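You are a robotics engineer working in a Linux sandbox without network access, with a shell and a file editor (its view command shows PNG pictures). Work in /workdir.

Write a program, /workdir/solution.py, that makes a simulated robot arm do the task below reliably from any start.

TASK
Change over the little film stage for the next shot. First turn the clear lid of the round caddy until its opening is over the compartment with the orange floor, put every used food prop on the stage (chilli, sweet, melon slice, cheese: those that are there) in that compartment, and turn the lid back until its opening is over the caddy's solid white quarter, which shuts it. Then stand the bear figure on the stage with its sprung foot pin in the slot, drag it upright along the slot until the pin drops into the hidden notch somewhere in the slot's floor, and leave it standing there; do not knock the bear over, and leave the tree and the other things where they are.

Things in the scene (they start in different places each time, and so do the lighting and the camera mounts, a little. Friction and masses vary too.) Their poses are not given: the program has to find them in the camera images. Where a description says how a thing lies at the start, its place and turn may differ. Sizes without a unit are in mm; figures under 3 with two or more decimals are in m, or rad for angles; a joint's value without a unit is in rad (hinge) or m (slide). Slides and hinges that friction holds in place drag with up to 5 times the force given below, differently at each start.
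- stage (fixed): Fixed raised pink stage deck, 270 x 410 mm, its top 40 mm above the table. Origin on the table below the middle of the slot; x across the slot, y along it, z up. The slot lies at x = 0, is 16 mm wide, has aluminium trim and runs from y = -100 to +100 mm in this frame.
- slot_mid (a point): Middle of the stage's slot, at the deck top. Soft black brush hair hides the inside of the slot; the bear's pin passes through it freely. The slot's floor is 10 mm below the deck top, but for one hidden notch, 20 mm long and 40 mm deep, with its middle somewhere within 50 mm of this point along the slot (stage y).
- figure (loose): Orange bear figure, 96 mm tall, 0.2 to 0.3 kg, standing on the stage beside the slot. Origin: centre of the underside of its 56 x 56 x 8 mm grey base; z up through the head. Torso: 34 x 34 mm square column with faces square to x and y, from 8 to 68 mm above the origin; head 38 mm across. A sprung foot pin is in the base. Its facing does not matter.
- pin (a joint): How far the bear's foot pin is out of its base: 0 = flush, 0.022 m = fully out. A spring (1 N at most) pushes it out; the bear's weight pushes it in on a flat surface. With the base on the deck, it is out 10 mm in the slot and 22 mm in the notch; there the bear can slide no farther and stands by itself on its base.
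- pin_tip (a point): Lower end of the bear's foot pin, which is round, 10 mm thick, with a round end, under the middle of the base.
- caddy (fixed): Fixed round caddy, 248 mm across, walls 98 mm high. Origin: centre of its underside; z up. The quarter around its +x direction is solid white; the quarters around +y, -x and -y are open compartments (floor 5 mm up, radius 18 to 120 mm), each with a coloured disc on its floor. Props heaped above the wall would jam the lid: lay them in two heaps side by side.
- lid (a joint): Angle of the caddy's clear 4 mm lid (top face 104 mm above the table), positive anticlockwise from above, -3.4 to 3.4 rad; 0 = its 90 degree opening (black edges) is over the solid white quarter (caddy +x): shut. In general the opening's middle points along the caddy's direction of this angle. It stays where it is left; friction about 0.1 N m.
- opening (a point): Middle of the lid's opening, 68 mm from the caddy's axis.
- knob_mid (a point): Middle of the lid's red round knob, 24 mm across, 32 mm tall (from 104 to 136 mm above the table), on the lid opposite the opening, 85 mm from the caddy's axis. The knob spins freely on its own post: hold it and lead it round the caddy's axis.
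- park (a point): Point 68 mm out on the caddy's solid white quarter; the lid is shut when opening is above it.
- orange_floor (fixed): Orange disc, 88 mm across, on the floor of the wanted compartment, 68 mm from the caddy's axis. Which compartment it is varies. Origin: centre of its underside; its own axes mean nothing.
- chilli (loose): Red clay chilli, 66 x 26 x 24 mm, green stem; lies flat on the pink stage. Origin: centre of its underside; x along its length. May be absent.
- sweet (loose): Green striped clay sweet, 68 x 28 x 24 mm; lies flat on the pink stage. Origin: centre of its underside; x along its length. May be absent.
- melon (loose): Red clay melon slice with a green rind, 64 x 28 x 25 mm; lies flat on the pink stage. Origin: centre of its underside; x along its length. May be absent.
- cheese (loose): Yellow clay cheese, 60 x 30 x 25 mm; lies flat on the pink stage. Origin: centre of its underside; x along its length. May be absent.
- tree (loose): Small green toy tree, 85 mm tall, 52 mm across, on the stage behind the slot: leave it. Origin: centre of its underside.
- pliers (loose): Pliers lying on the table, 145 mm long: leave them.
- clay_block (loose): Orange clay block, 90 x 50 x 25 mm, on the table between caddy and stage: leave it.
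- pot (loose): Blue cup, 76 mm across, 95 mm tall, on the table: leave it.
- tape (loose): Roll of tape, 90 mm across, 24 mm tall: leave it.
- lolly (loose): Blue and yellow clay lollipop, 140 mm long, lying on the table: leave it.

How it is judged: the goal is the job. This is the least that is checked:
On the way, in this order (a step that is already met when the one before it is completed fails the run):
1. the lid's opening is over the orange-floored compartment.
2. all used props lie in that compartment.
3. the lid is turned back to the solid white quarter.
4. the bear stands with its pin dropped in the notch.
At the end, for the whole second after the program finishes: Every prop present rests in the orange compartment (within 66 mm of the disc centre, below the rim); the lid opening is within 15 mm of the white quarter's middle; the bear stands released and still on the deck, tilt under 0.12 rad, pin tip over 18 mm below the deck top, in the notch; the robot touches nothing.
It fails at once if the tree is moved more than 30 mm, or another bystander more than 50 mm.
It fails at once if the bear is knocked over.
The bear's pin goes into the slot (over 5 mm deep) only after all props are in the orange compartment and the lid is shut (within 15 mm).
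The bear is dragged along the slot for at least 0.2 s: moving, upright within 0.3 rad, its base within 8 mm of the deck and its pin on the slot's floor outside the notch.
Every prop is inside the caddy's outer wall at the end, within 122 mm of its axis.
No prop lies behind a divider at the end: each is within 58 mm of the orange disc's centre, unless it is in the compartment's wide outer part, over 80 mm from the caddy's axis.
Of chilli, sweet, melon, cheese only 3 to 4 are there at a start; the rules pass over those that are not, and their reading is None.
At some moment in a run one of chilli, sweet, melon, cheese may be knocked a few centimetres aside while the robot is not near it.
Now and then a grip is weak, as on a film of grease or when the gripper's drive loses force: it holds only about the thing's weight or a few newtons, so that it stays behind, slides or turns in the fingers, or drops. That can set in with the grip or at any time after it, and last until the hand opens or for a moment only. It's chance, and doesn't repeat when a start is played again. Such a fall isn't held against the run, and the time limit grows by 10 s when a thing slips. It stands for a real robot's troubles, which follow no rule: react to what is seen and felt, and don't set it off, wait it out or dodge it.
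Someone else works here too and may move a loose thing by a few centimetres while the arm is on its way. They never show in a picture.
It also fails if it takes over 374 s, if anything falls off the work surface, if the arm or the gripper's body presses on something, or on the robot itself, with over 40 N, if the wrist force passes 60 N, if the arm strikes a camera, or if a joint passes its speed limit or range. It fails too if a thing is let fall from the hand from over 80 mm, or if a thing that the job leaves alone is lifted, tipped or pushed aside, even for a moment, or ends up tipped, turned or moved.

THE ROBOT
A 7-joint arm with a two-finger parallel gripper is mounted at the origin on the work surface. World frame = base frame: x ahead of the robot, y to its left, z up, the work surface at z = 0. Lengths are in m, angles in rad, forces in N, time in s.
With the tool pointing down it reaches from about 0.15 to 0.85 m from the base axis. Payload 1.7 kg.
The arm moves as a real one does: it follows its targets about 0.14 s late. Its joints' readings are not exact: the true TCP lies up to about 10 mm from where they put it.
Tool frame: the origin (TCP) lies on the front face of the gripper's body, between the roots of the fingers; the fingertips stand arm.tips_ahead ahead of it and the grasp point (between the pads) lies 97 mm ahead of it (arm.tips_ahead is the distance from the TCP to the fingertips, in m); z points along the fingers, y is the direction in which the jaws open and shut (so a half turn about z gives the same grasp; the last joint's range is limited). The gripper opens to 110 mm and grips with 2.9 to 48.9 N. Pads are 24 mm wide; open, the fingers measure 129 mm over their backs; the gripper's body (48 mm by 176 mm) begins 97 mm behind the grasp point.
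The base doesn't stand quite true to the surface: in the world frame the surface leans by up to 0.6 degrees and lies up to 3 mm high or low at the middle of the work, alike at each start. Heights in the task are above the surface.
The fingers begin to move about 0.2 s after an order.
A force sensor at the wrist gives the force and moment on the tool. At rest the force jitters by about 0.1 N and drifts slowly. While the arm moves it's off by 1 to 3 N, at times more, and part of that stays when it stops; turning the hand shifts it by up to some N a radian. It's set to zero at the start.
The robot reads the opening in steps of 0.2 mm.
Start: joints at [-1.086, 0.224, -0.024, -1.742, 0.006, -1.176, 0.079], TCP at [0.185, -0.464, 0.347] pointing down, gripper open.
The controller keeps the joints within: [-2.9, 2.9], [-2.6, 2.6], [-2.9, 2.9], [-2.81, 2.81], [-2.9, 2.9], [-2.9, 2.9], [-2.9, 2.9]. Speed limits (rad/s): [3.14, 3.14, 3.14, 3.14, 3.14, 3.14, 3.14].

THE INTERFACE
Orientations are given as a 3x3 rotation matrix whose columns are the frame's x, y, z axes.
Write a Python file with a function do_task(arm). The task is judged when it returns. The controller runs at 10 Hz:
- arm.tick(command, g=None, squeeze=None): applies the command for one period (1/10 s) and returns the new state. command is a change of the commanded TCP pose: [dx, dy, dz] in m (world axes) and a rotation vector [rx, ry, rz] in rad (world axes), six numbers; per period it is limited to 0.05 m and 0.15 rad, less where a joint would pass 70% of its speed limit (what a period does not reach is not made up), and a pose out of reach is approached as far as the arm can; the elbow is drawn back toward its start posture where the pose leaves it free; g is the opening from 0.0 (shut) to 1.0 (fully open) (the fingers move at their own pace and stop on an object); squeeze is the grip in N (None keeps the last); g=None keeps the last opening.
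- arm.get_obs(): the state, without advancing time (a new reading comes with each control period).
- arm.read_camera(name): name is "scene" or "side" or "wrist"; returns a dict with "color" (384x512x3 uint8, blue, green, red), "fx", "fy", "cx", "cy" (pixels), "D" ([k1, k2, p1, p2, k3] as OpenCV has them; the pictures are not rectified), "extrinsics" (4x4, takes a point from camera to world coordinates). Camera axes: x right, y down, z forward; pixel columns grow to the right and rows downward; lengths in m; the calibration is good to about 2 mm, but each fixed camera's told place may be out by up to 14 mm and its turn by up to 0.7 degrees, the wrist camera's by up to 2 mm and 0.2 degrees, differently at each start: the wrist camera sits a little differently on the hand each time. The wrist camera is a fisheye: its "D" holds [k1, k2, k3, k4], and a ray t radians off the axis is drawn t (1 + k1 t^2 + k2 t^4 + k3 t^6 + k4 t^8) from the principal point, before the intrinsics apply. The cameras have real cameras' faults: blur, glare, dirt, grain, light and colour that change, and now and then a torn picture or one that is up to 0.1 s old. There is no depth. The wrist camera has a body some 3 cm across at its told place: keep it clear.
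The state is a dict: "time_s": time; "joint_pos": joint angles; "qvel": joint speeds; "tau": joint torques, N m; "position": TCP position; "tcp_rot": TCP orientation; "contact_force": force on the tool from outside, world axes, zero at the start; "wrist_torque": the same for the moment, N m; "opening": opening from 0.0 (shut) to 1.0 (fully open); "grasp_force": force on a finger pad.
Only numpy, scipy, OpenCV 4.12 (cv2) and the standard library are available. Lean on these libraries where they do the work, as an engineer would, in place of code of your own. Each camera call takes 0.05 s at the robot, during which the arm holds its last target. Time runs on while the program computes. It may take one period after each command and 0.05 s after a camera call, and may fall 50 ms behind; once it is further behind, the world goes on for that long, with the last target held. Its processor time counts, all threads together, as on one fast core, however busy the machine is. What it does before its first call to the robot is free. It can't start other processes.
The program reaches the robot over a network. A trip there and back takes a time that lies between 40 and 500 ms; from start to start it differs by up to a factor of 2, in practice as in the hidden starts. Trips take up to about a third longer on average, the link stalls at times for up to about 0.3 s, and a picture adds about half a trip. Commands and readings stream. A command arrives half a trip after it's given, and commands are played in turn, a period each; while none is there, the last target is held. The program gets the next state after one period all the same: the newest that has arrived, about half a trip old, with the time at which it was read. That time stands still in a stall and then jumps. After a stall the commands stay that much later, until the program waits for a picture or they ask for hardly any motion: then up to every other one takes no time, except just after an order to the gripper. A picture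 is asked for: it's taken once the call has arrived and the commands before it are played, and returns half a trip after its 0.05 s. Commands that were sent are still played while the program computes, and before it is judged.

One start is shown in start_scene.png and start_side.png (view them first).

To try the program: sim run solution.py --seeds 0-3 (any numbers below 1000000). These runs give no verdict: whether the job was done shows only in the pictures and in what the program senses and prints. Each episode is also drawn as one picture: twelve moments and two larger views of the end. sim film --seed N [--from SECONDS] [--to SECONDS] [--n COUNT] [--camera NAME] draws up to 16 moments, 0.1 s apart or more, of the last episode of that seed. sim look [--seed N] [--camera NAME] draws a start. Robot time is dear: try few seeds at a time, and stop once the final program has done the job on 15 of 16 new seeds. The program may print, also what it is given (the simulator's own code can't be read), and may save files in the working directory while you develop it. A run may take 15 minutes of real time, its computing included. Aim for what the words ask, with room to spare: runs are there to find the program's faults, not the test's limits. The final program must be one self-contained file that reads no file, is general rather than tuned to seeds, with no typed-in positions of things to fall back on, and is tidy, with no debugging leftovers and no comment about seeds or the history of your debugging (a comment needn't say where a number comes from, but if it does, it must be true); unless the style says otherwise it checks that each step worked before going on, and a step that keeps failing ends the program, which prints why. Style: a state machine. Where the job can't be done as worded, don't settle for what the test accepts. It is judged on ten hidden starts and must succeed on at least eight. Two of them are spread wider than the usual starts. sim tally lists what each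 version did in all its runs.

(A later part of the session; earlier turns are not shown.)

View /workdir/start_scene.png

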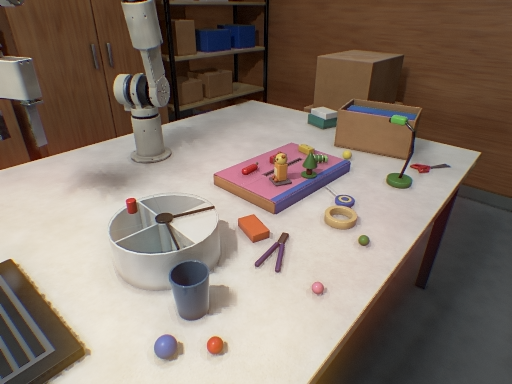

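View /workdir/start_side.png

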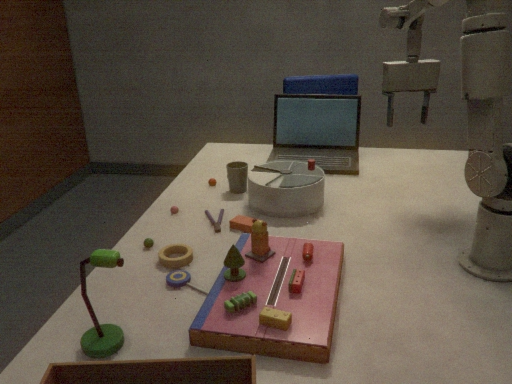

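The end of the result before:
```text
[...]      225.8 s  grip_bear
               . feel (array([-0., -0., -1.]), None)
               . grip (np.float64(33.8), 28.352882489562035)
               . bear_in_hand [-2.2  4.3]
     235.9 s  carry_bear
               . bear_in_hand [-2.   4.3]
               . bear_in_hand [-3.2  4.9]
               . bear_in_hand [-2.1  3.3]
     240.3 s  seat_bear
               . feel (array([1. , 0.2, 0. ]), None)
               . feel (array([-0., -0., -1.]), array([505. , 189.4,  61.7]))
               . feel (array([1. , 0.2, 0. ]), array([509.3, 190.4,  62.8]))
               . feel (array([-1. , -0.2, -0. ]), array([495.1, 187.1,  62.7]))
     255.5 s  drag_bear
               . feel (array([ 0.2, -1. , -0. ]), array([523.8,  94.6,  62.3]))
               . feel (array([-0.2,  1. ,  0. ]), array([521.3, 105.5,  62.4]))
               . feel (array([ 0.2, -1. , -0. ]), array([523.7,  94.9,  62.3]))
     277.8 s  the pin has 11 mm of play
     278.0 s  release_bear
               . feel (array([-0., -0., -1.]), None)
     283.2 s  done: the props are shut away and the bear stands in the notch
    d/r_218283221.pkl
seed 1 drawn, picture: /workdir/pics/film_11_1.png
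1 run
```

```bash
cd /workdir; cat > show.py <<'E'
import sys,pickle,cv2,numpy as np
def load(f): return pickle.load(open(f if '/' in f else f'd/r_{f}.pkl','rb'))
if __name__=='__main__':
    T,S=load(sys.argv[1]); a,b=float(sys.argv[2]),float(sys.argv[3]); cols=int(sys.argv[4]) if len(sys.argv)>4 else 4
    ims=[]
    for c,o,names,st,w in S:
        if a<=o['time_s']<=b:
            im=np.clip(c['color']/(w if w is not None else 150)*190,0,255).astype(np.uint8)
            cv2.putText(im,f"{o['time_s']:.1f} {names[-1]}",(4,376),0,.55,(255,255,0),1);ims.append(im)
    while len(ims)%cols: ims.append(ims[0]*0)
    m=np.vstack([np.hstack(ims[i:i+cols]) for i in range(0,len(ims),cols)]); k=min(1,2000/max(m.shape))
    cv2.imwrite(sys.argv[5] if len(sys.argv)>5 else 'm.png',cv2.resize(m,None,fx=k,fy=k,interpolation=cv2.INTER_AREA))
E
python3 show.py 218283221 40 162 4; python3 show.py 218283221 175 290 4 m2.png
```

View /workdir/m.png

View /workdir/m2.png

View /workdir/pics/film_11_1.png

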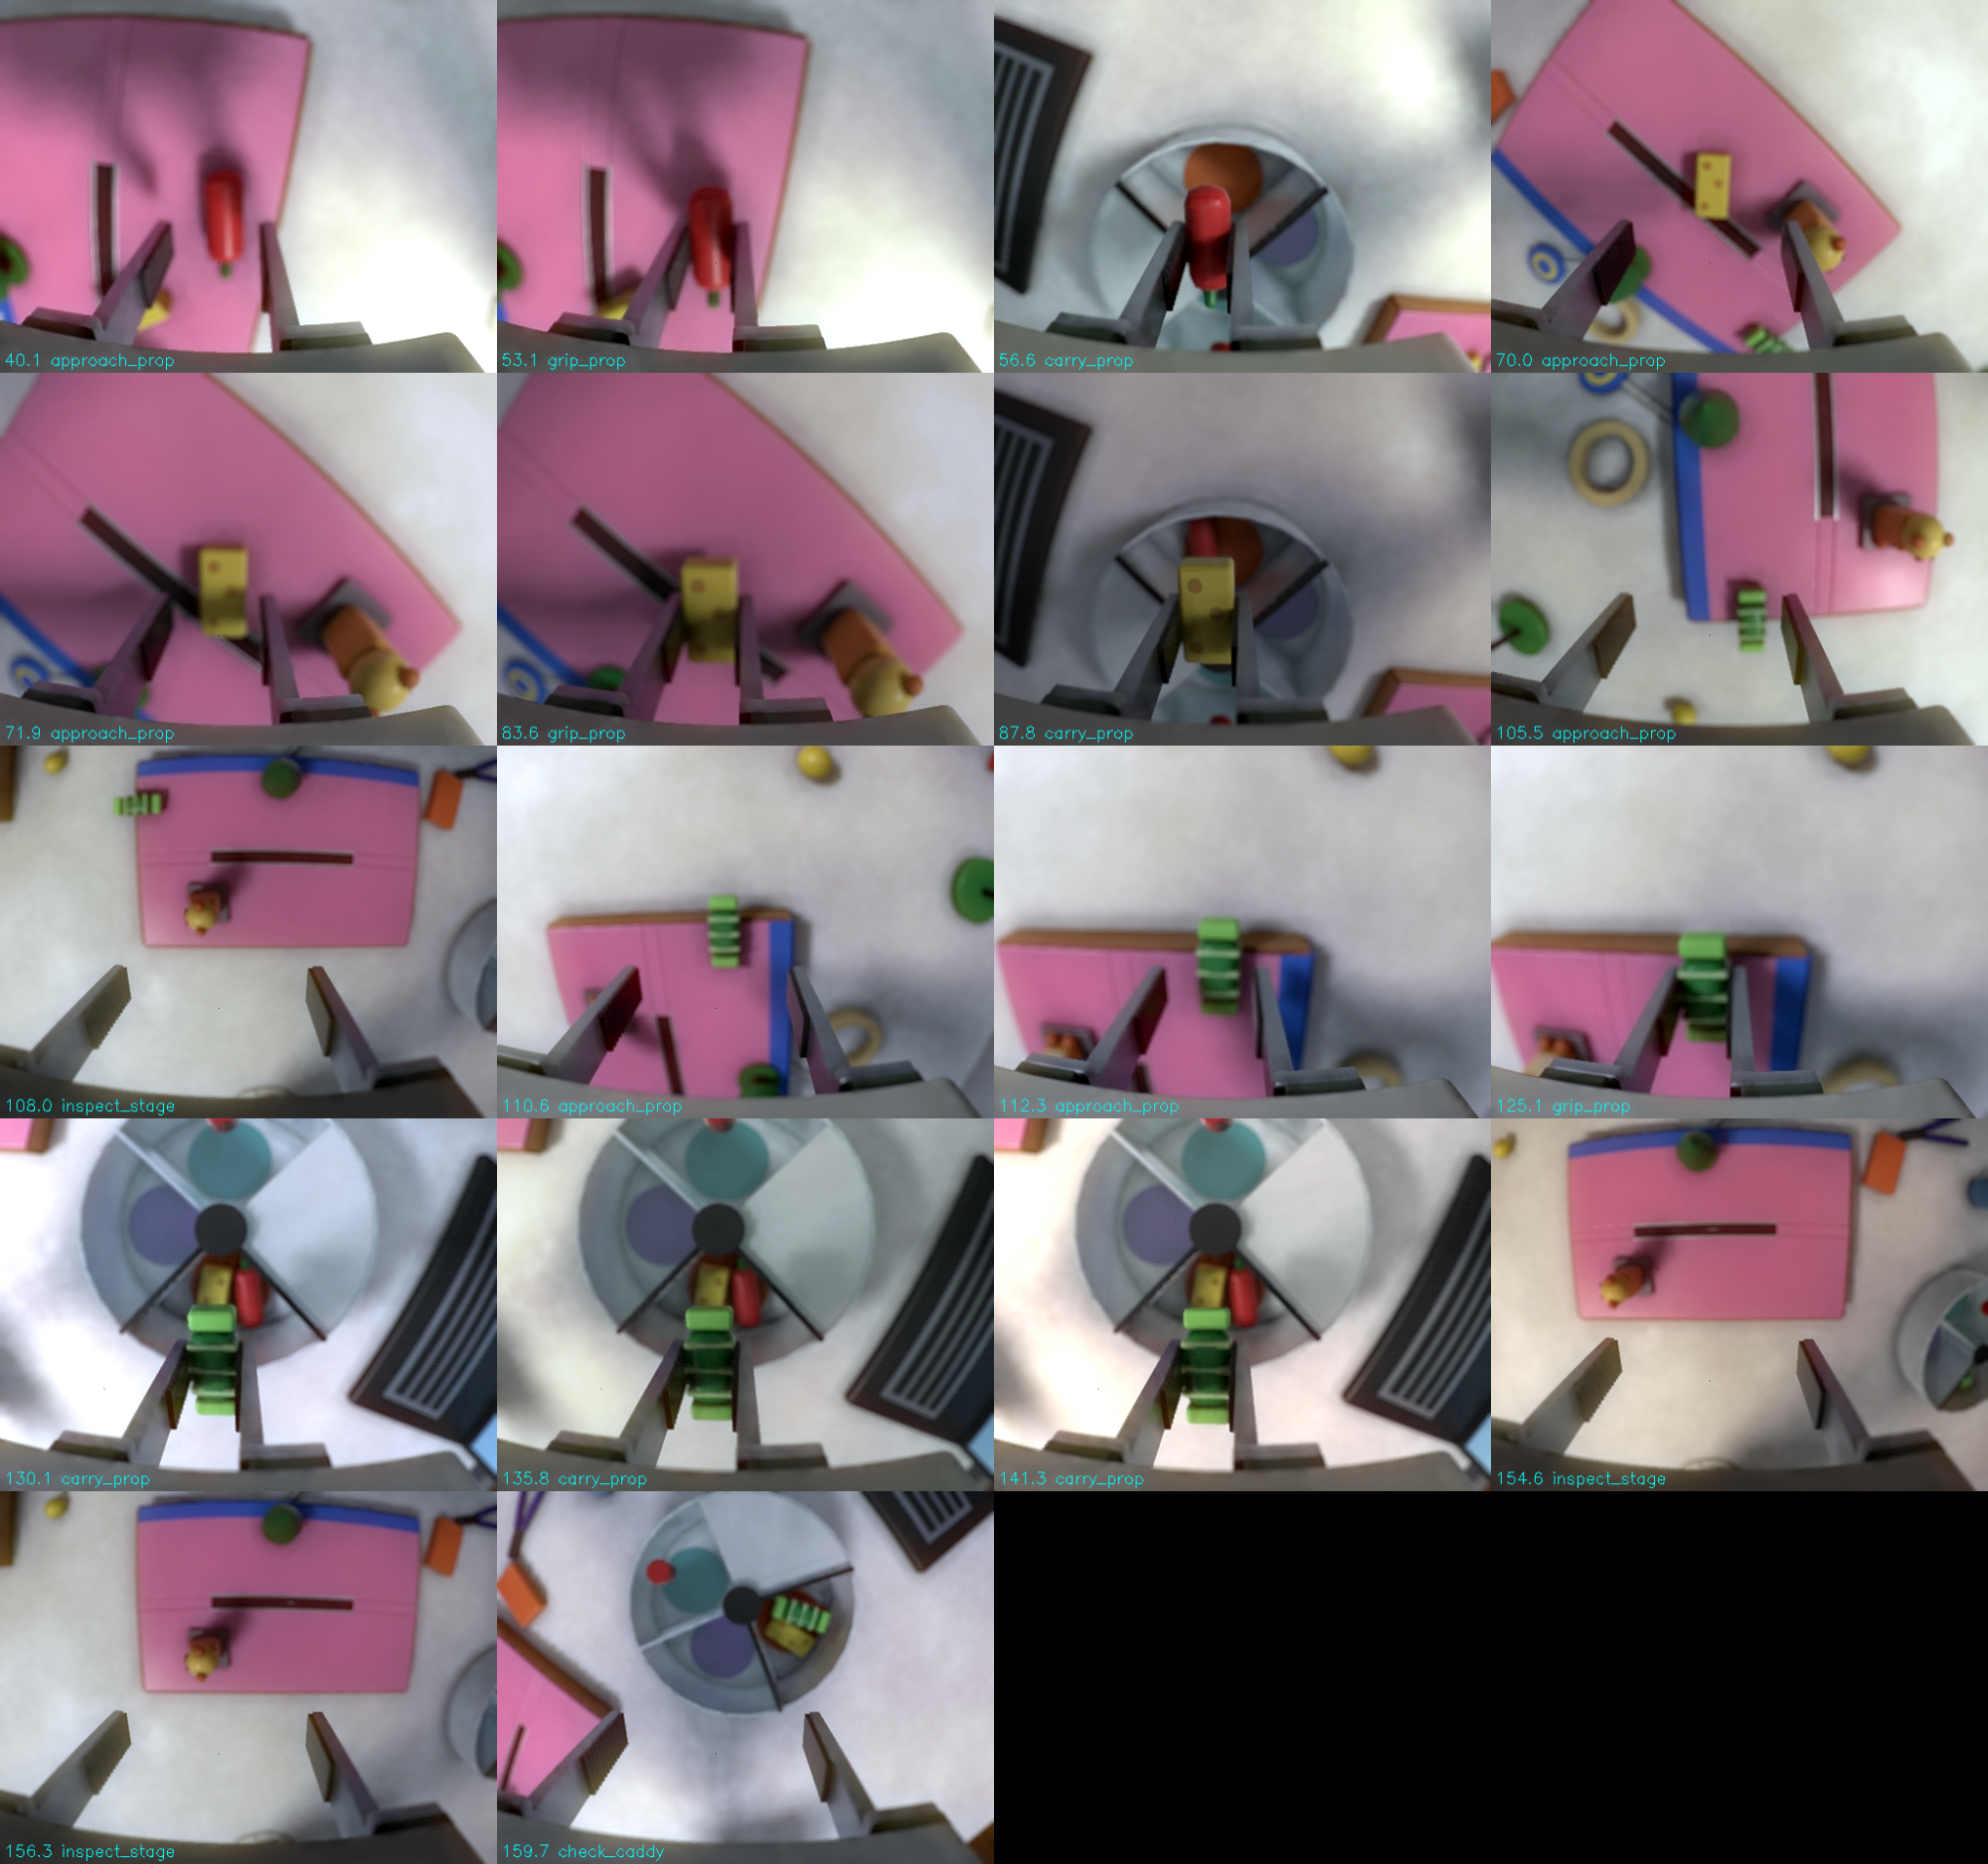

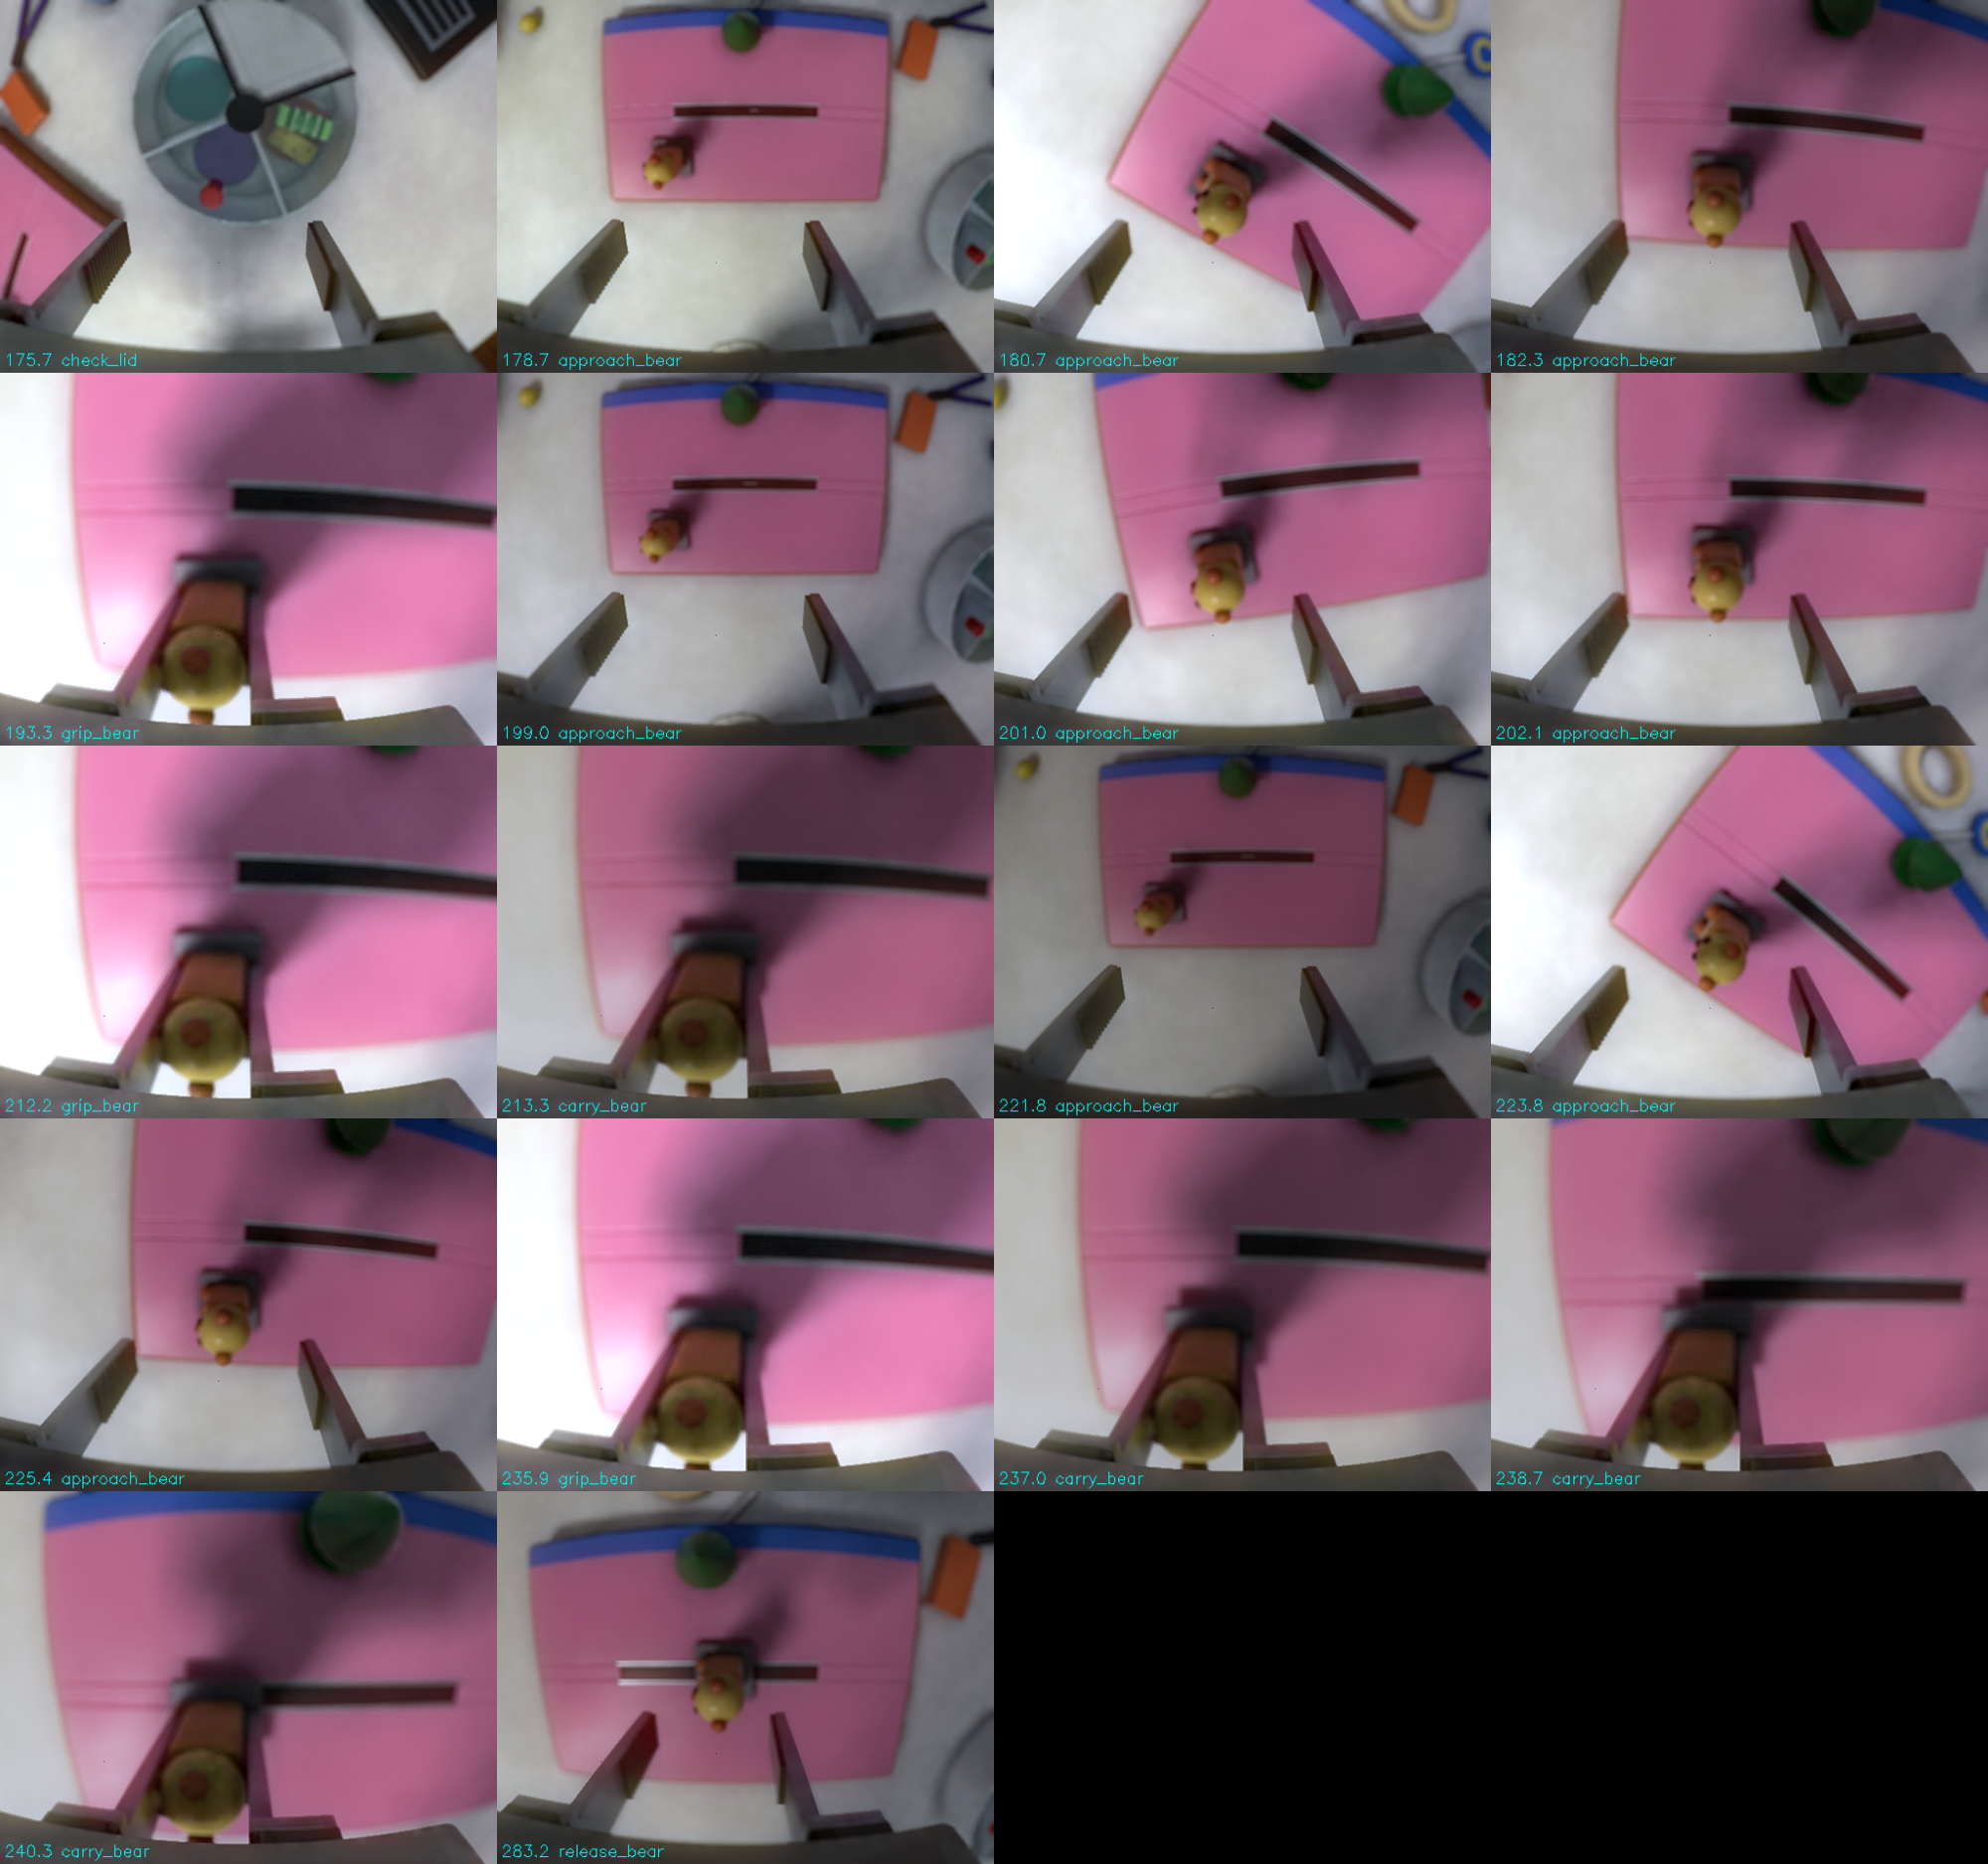

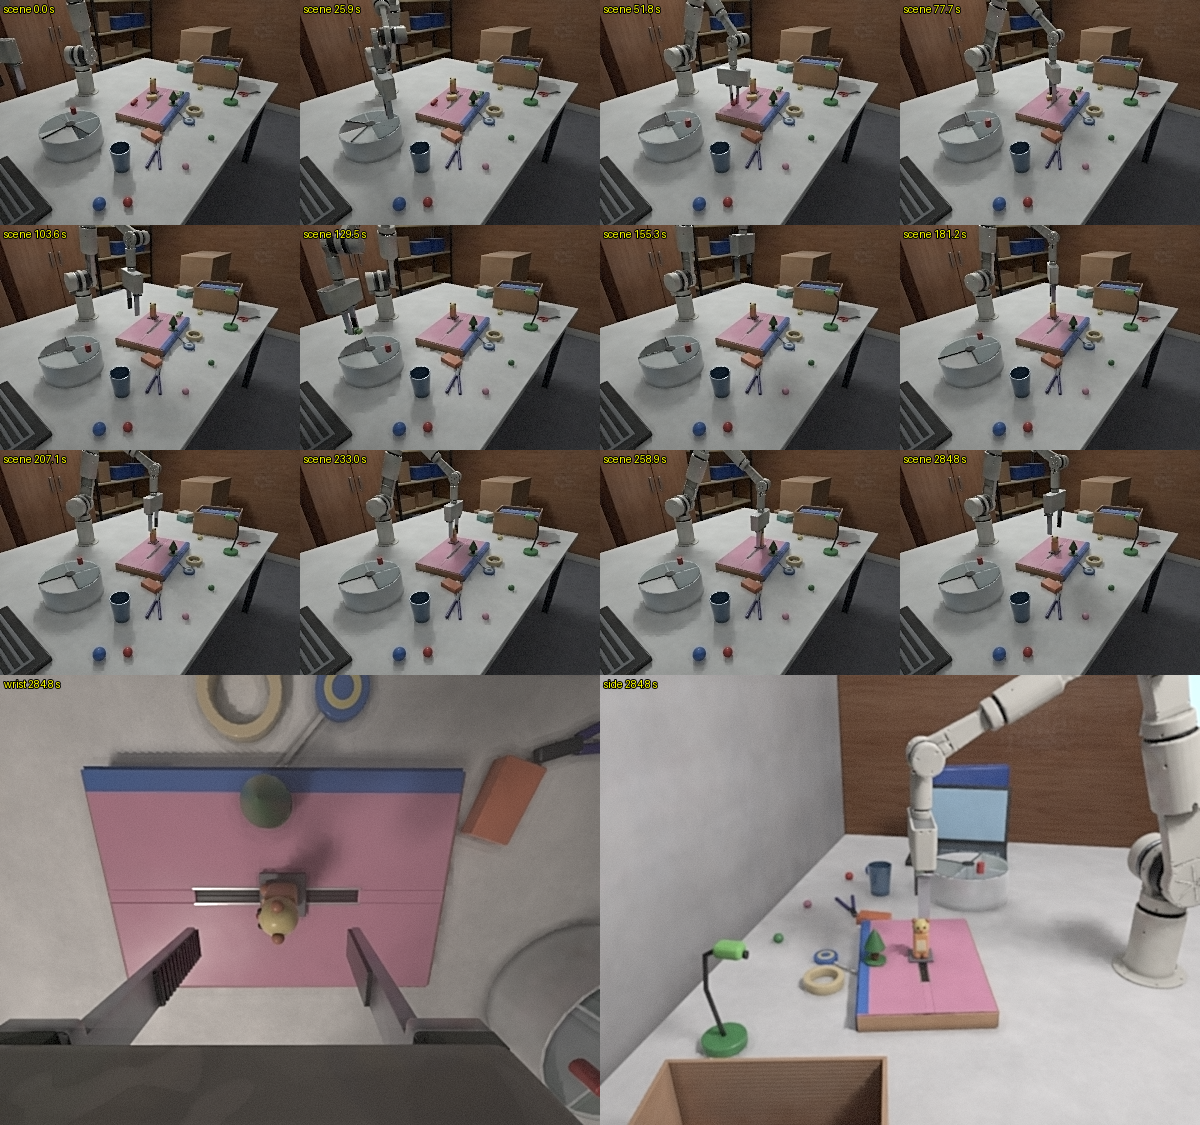

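```bash
cd /workdir; python3 -c "import matplotlib" ; cat > pl.py <<'E'
import sys,numpy as np,cv2
from show import load
T,S=load(sys.argv[1]);a,b=float(sys.argv[2]),float(sys.argv[3])
T=[t for t in T if a<=t[0]['time_s']<=b]
t=np.array([x[0]['time_s'] for x in T]);P=np.array([x[0]['position'] for x in T])*1000;P[:,2]-=108.7
F=np.array([x[4] for x in T]);G=np.array([[x[0]['opening']*110,x[0]['grasp_force']] for x in T]);C=np.array([x[3] for x in T])*1000
W=1900;ims=[]
for name,Y in (('x',np.c_[P[:,0],C[:,0]]),('y',np.c_[P[:,1],C[:,1]]),('z',np.c_[P[:,2],C[:,2]]),('F',F),('gap/grip',G)):
    H=360 if name=='F' else 200;im=np.full((H,W,3),255,np.uint8);lo,hi=Y.min()-.5,Y.max()+.5
    for v in np.linspace(lo,hi,6):
        y=int(H-10-(v-lo)/(hi-lo)*(H-20));cv2.line(im,(0,y),(W,y),(225,225,225));cv2.putText(im,f'{v:.1f}',(0,y+4),0,.45,(0,0,0))
    for s in np.arange(np.ceil(a),b,max(1,(b-a)//25)):
        x=int(50+(s-a)/(b-a)*(W-60));cv2.line(im,(x,0),(x,H),(225,225,225));cv2.putText(im,f'{s:.0f}',(x,H-2),0,.4,(0,0,0))
    for k in range(Y.shape[1]): cv2.polylines(im,[np.c_[50+(t-a)/(b-a)*(W-60),H-10-(Y[:,k]-lo)/(hi-lo)*(H-20)].astype(np.int32)],False,[(0,0,255),(0,150,0),(255,0,0)][k],1,cv2.LINE_AA)
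    cv2.putText(im,name,(60,20),0,.6,(0,0,0));ims.append(im)
cv2.imwrite(sys.argv[4] if len(sys.argv)>4 else 'm.png',np.vstack(ims))
E
python3 pl.py 218283221 234 281; python3 pl.py 218283221 17 68 m2.png
```

View /workdir/m.png

View /workdir/m2.png

```text
Traceback (most recent call last):
  File "<string>", line 1, in <module>
    import matplotlib
ModuleNotFoundError: No module named 'matplotlib'
```

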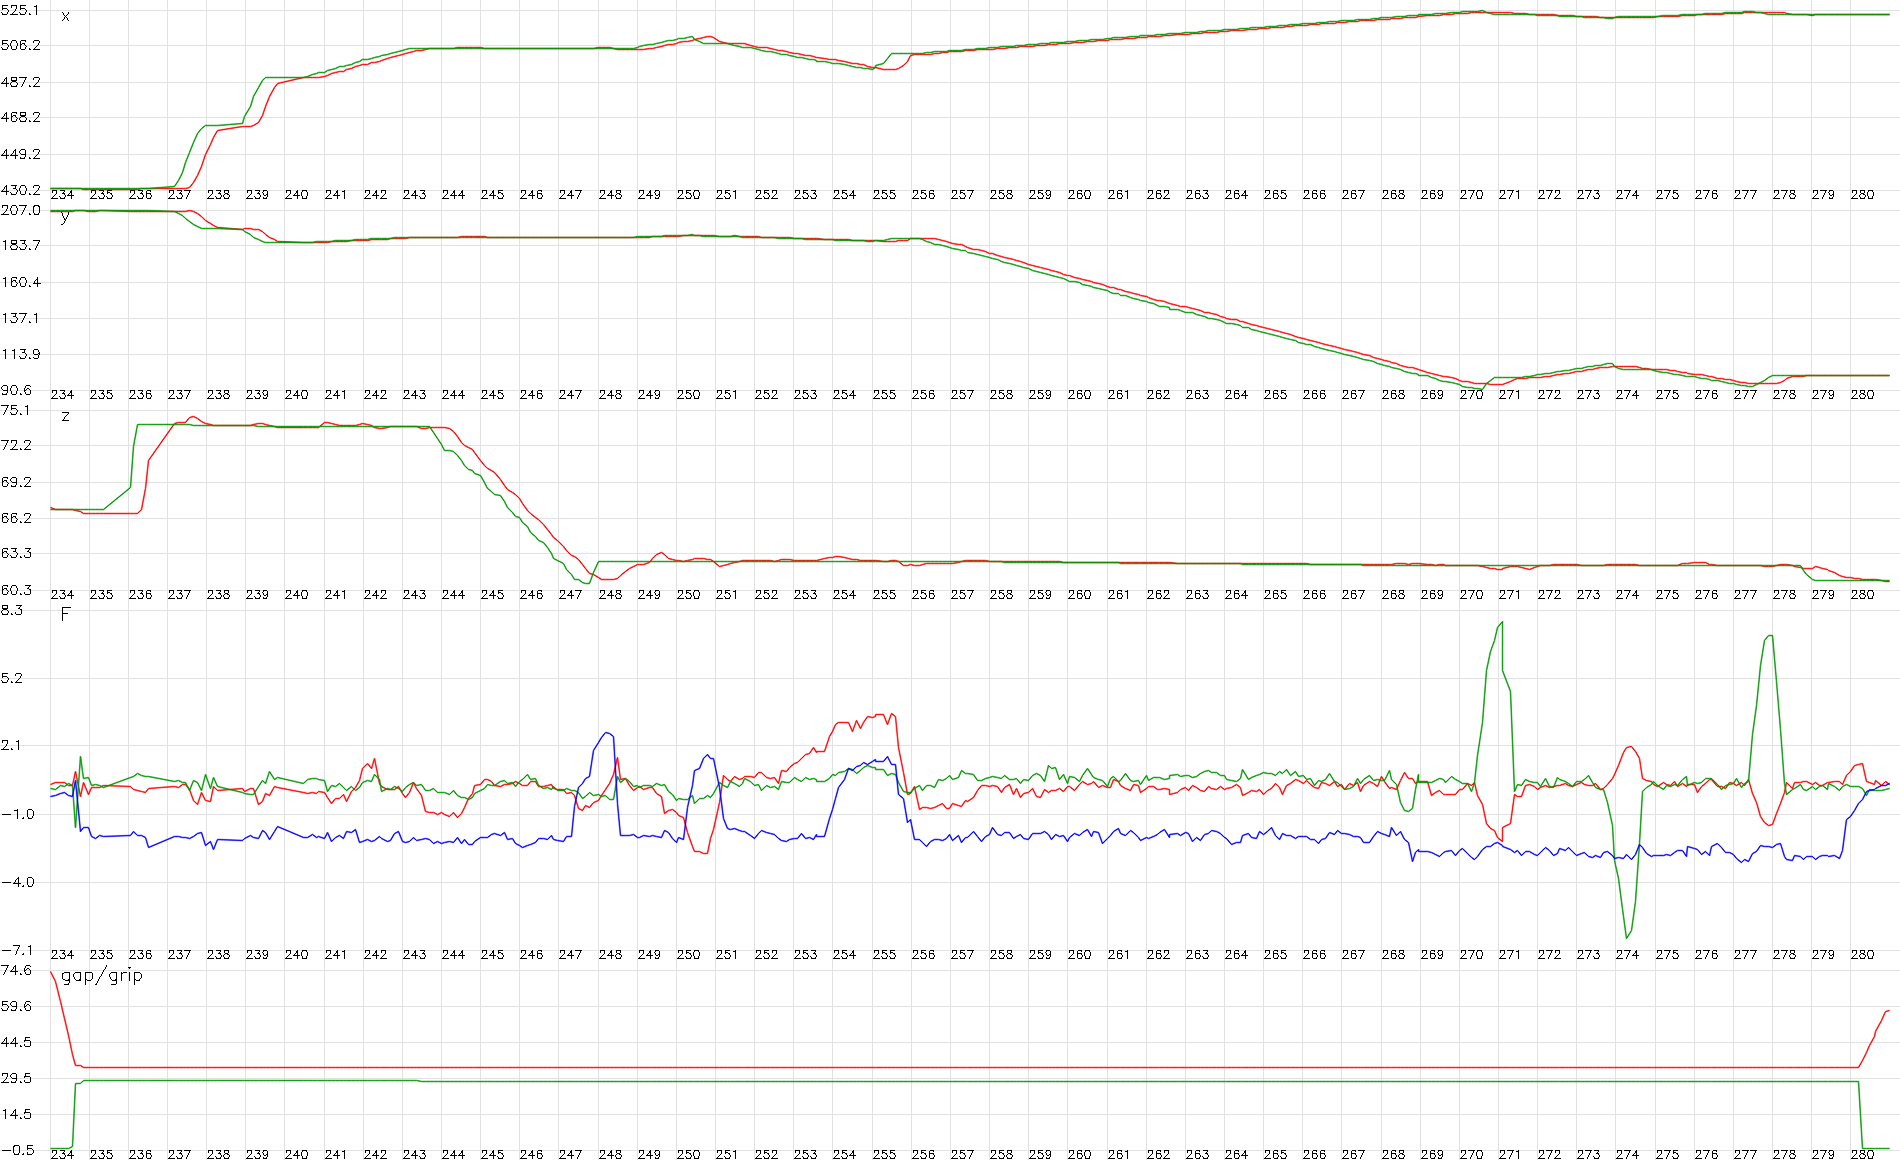

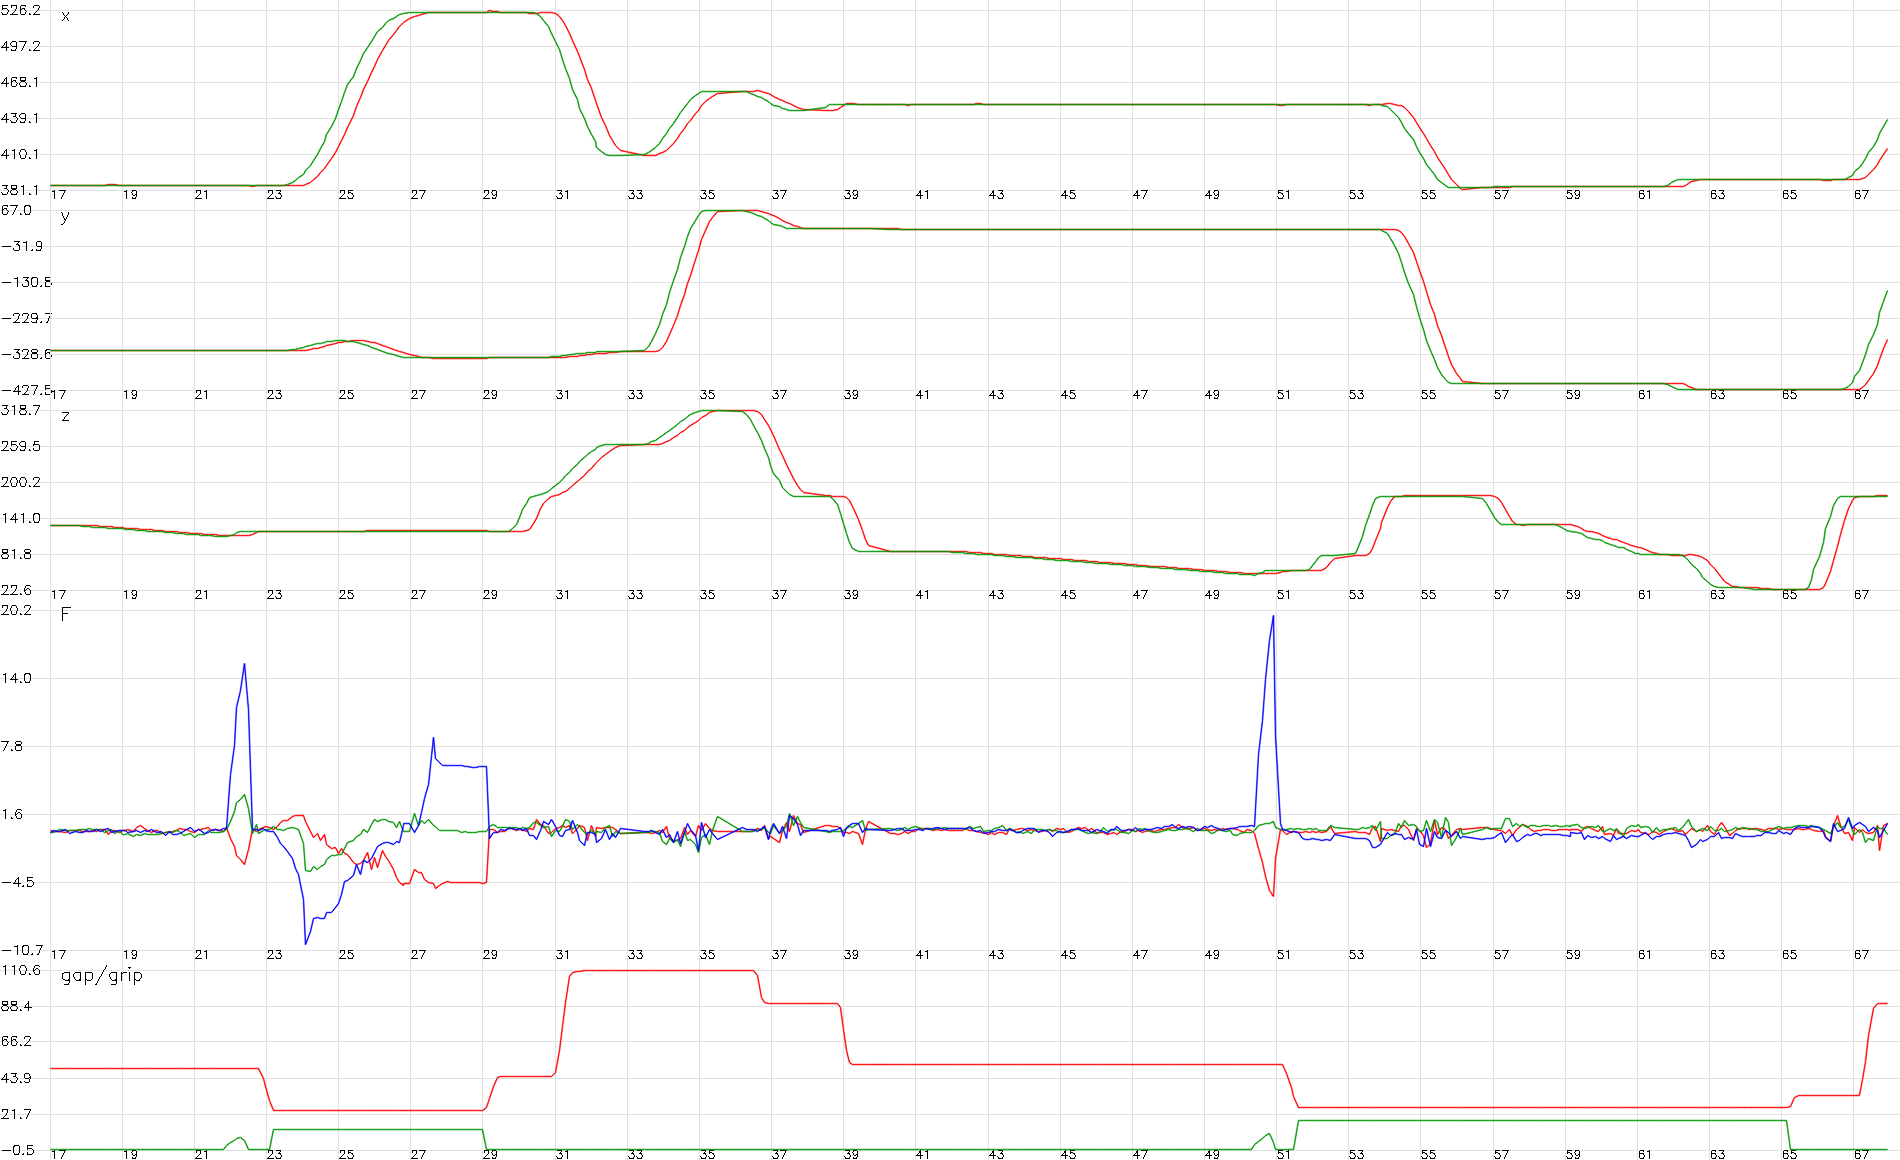

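```bash
cd /workdir; cp dev.py ex4.py; cat >> ex4.py <<'E'
def _hook(j):
    h=j.hand
    j.survey(); j.stage.z=.0503; j.lid.z=.112
    j.approach_bear()
    b=j.bear; print(b)
    y0=h.yaw
    for turn in (0,1):
      h.move(z=.17);h.move(b.xy,yaw=y0+turn*np.pi/2)
      for z,off in ((.010,0),(.013,0),(.016,0),(.022,0),(.013,.012)):
        h.move(b.xy+off*unit(h.yaw),z=b.z+z,speed=.08);h.settle();f=h.force
        h.grip(.034,28); [h.step() for _ in range(5)]
        print(turn,z,off,round(h.gap*1000,1),round(h.state['grasp_force'],1),(h.force-f).round(1)); h.look()
        h.set_gap(.06,rate=.005)
    h.move(z=.17)
    raise Failure('end')
E
sim run ex4.py --seeds 1
```

```text
seed 1: ran (62.93 s, 0.32 s of it while the program computed)
  peaks (forces smoothed over 0.04 s; joint_speed as a share of its limit): {'wrist_N': 6.11, 'joint_speed': 0.42}; upsets: ['sweet knocked at 61.5 s']
  printed:
    Pose(xy=array([0.43155065, 0.19941357]), yaw=np.float64(0.24925650182775203), z=0.0503)
               . grip (np.float64(33.8), 27.96979833394289)
    0 0.01 0 33.8 28.0 [-0.  -2.3  2.3]
               . grip (np.float64(33.8), 26.55893012881279)
    0 0.013 0 33.8 26.6 [ 0.2 -0.  -1.5]
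               . grip (np.float64(34.8), 27.790921926498413)
    0 0.016 0 34.8 27.8 [ 0.3 -0.6  0.4]
               . grip (np.float64(35.8), 28.00012618303299)
    0 0.022 0 35.8 28.0 [ 0.3 -0.2 -0.4]
               . grip (np.float64(33.8), 27.83416450023651)
    0 0.013 0.012 33.8 27.8 [-0.9 -0.8  1.6]
               . grip (np.float64(33.8), 28.11252610757947)
    1 0.01 0 33.8 28.1 [0.4 0.2 1.6]
               . grip (np.float64(33.8), 26.670808643102646)
    1 0.013 0 33.8 26.7 [ 0.5 -0.1 -1.9]
               . grip (np.float64(34.6), 27.82225638628006)
    1 0.016 0 34.6 27.8 [-0.2  0.1 -0.6]
               . grip (np.float64(35.8), 27.999949157238007)
    1 0.022 0 35.8 28.0 [-0.6  0.1  0.1]
               . grip (np.float64(33.8), 27.950303871184587)
    1 0.013 0.012 33.8 28.0 [ 0.5  0.  -0.1]
      61.3 s  stopped: end
    d/r_218513867.pkl
seed 1 drawn, picture: /workdir/pics/film_12_1.png
1 run
```

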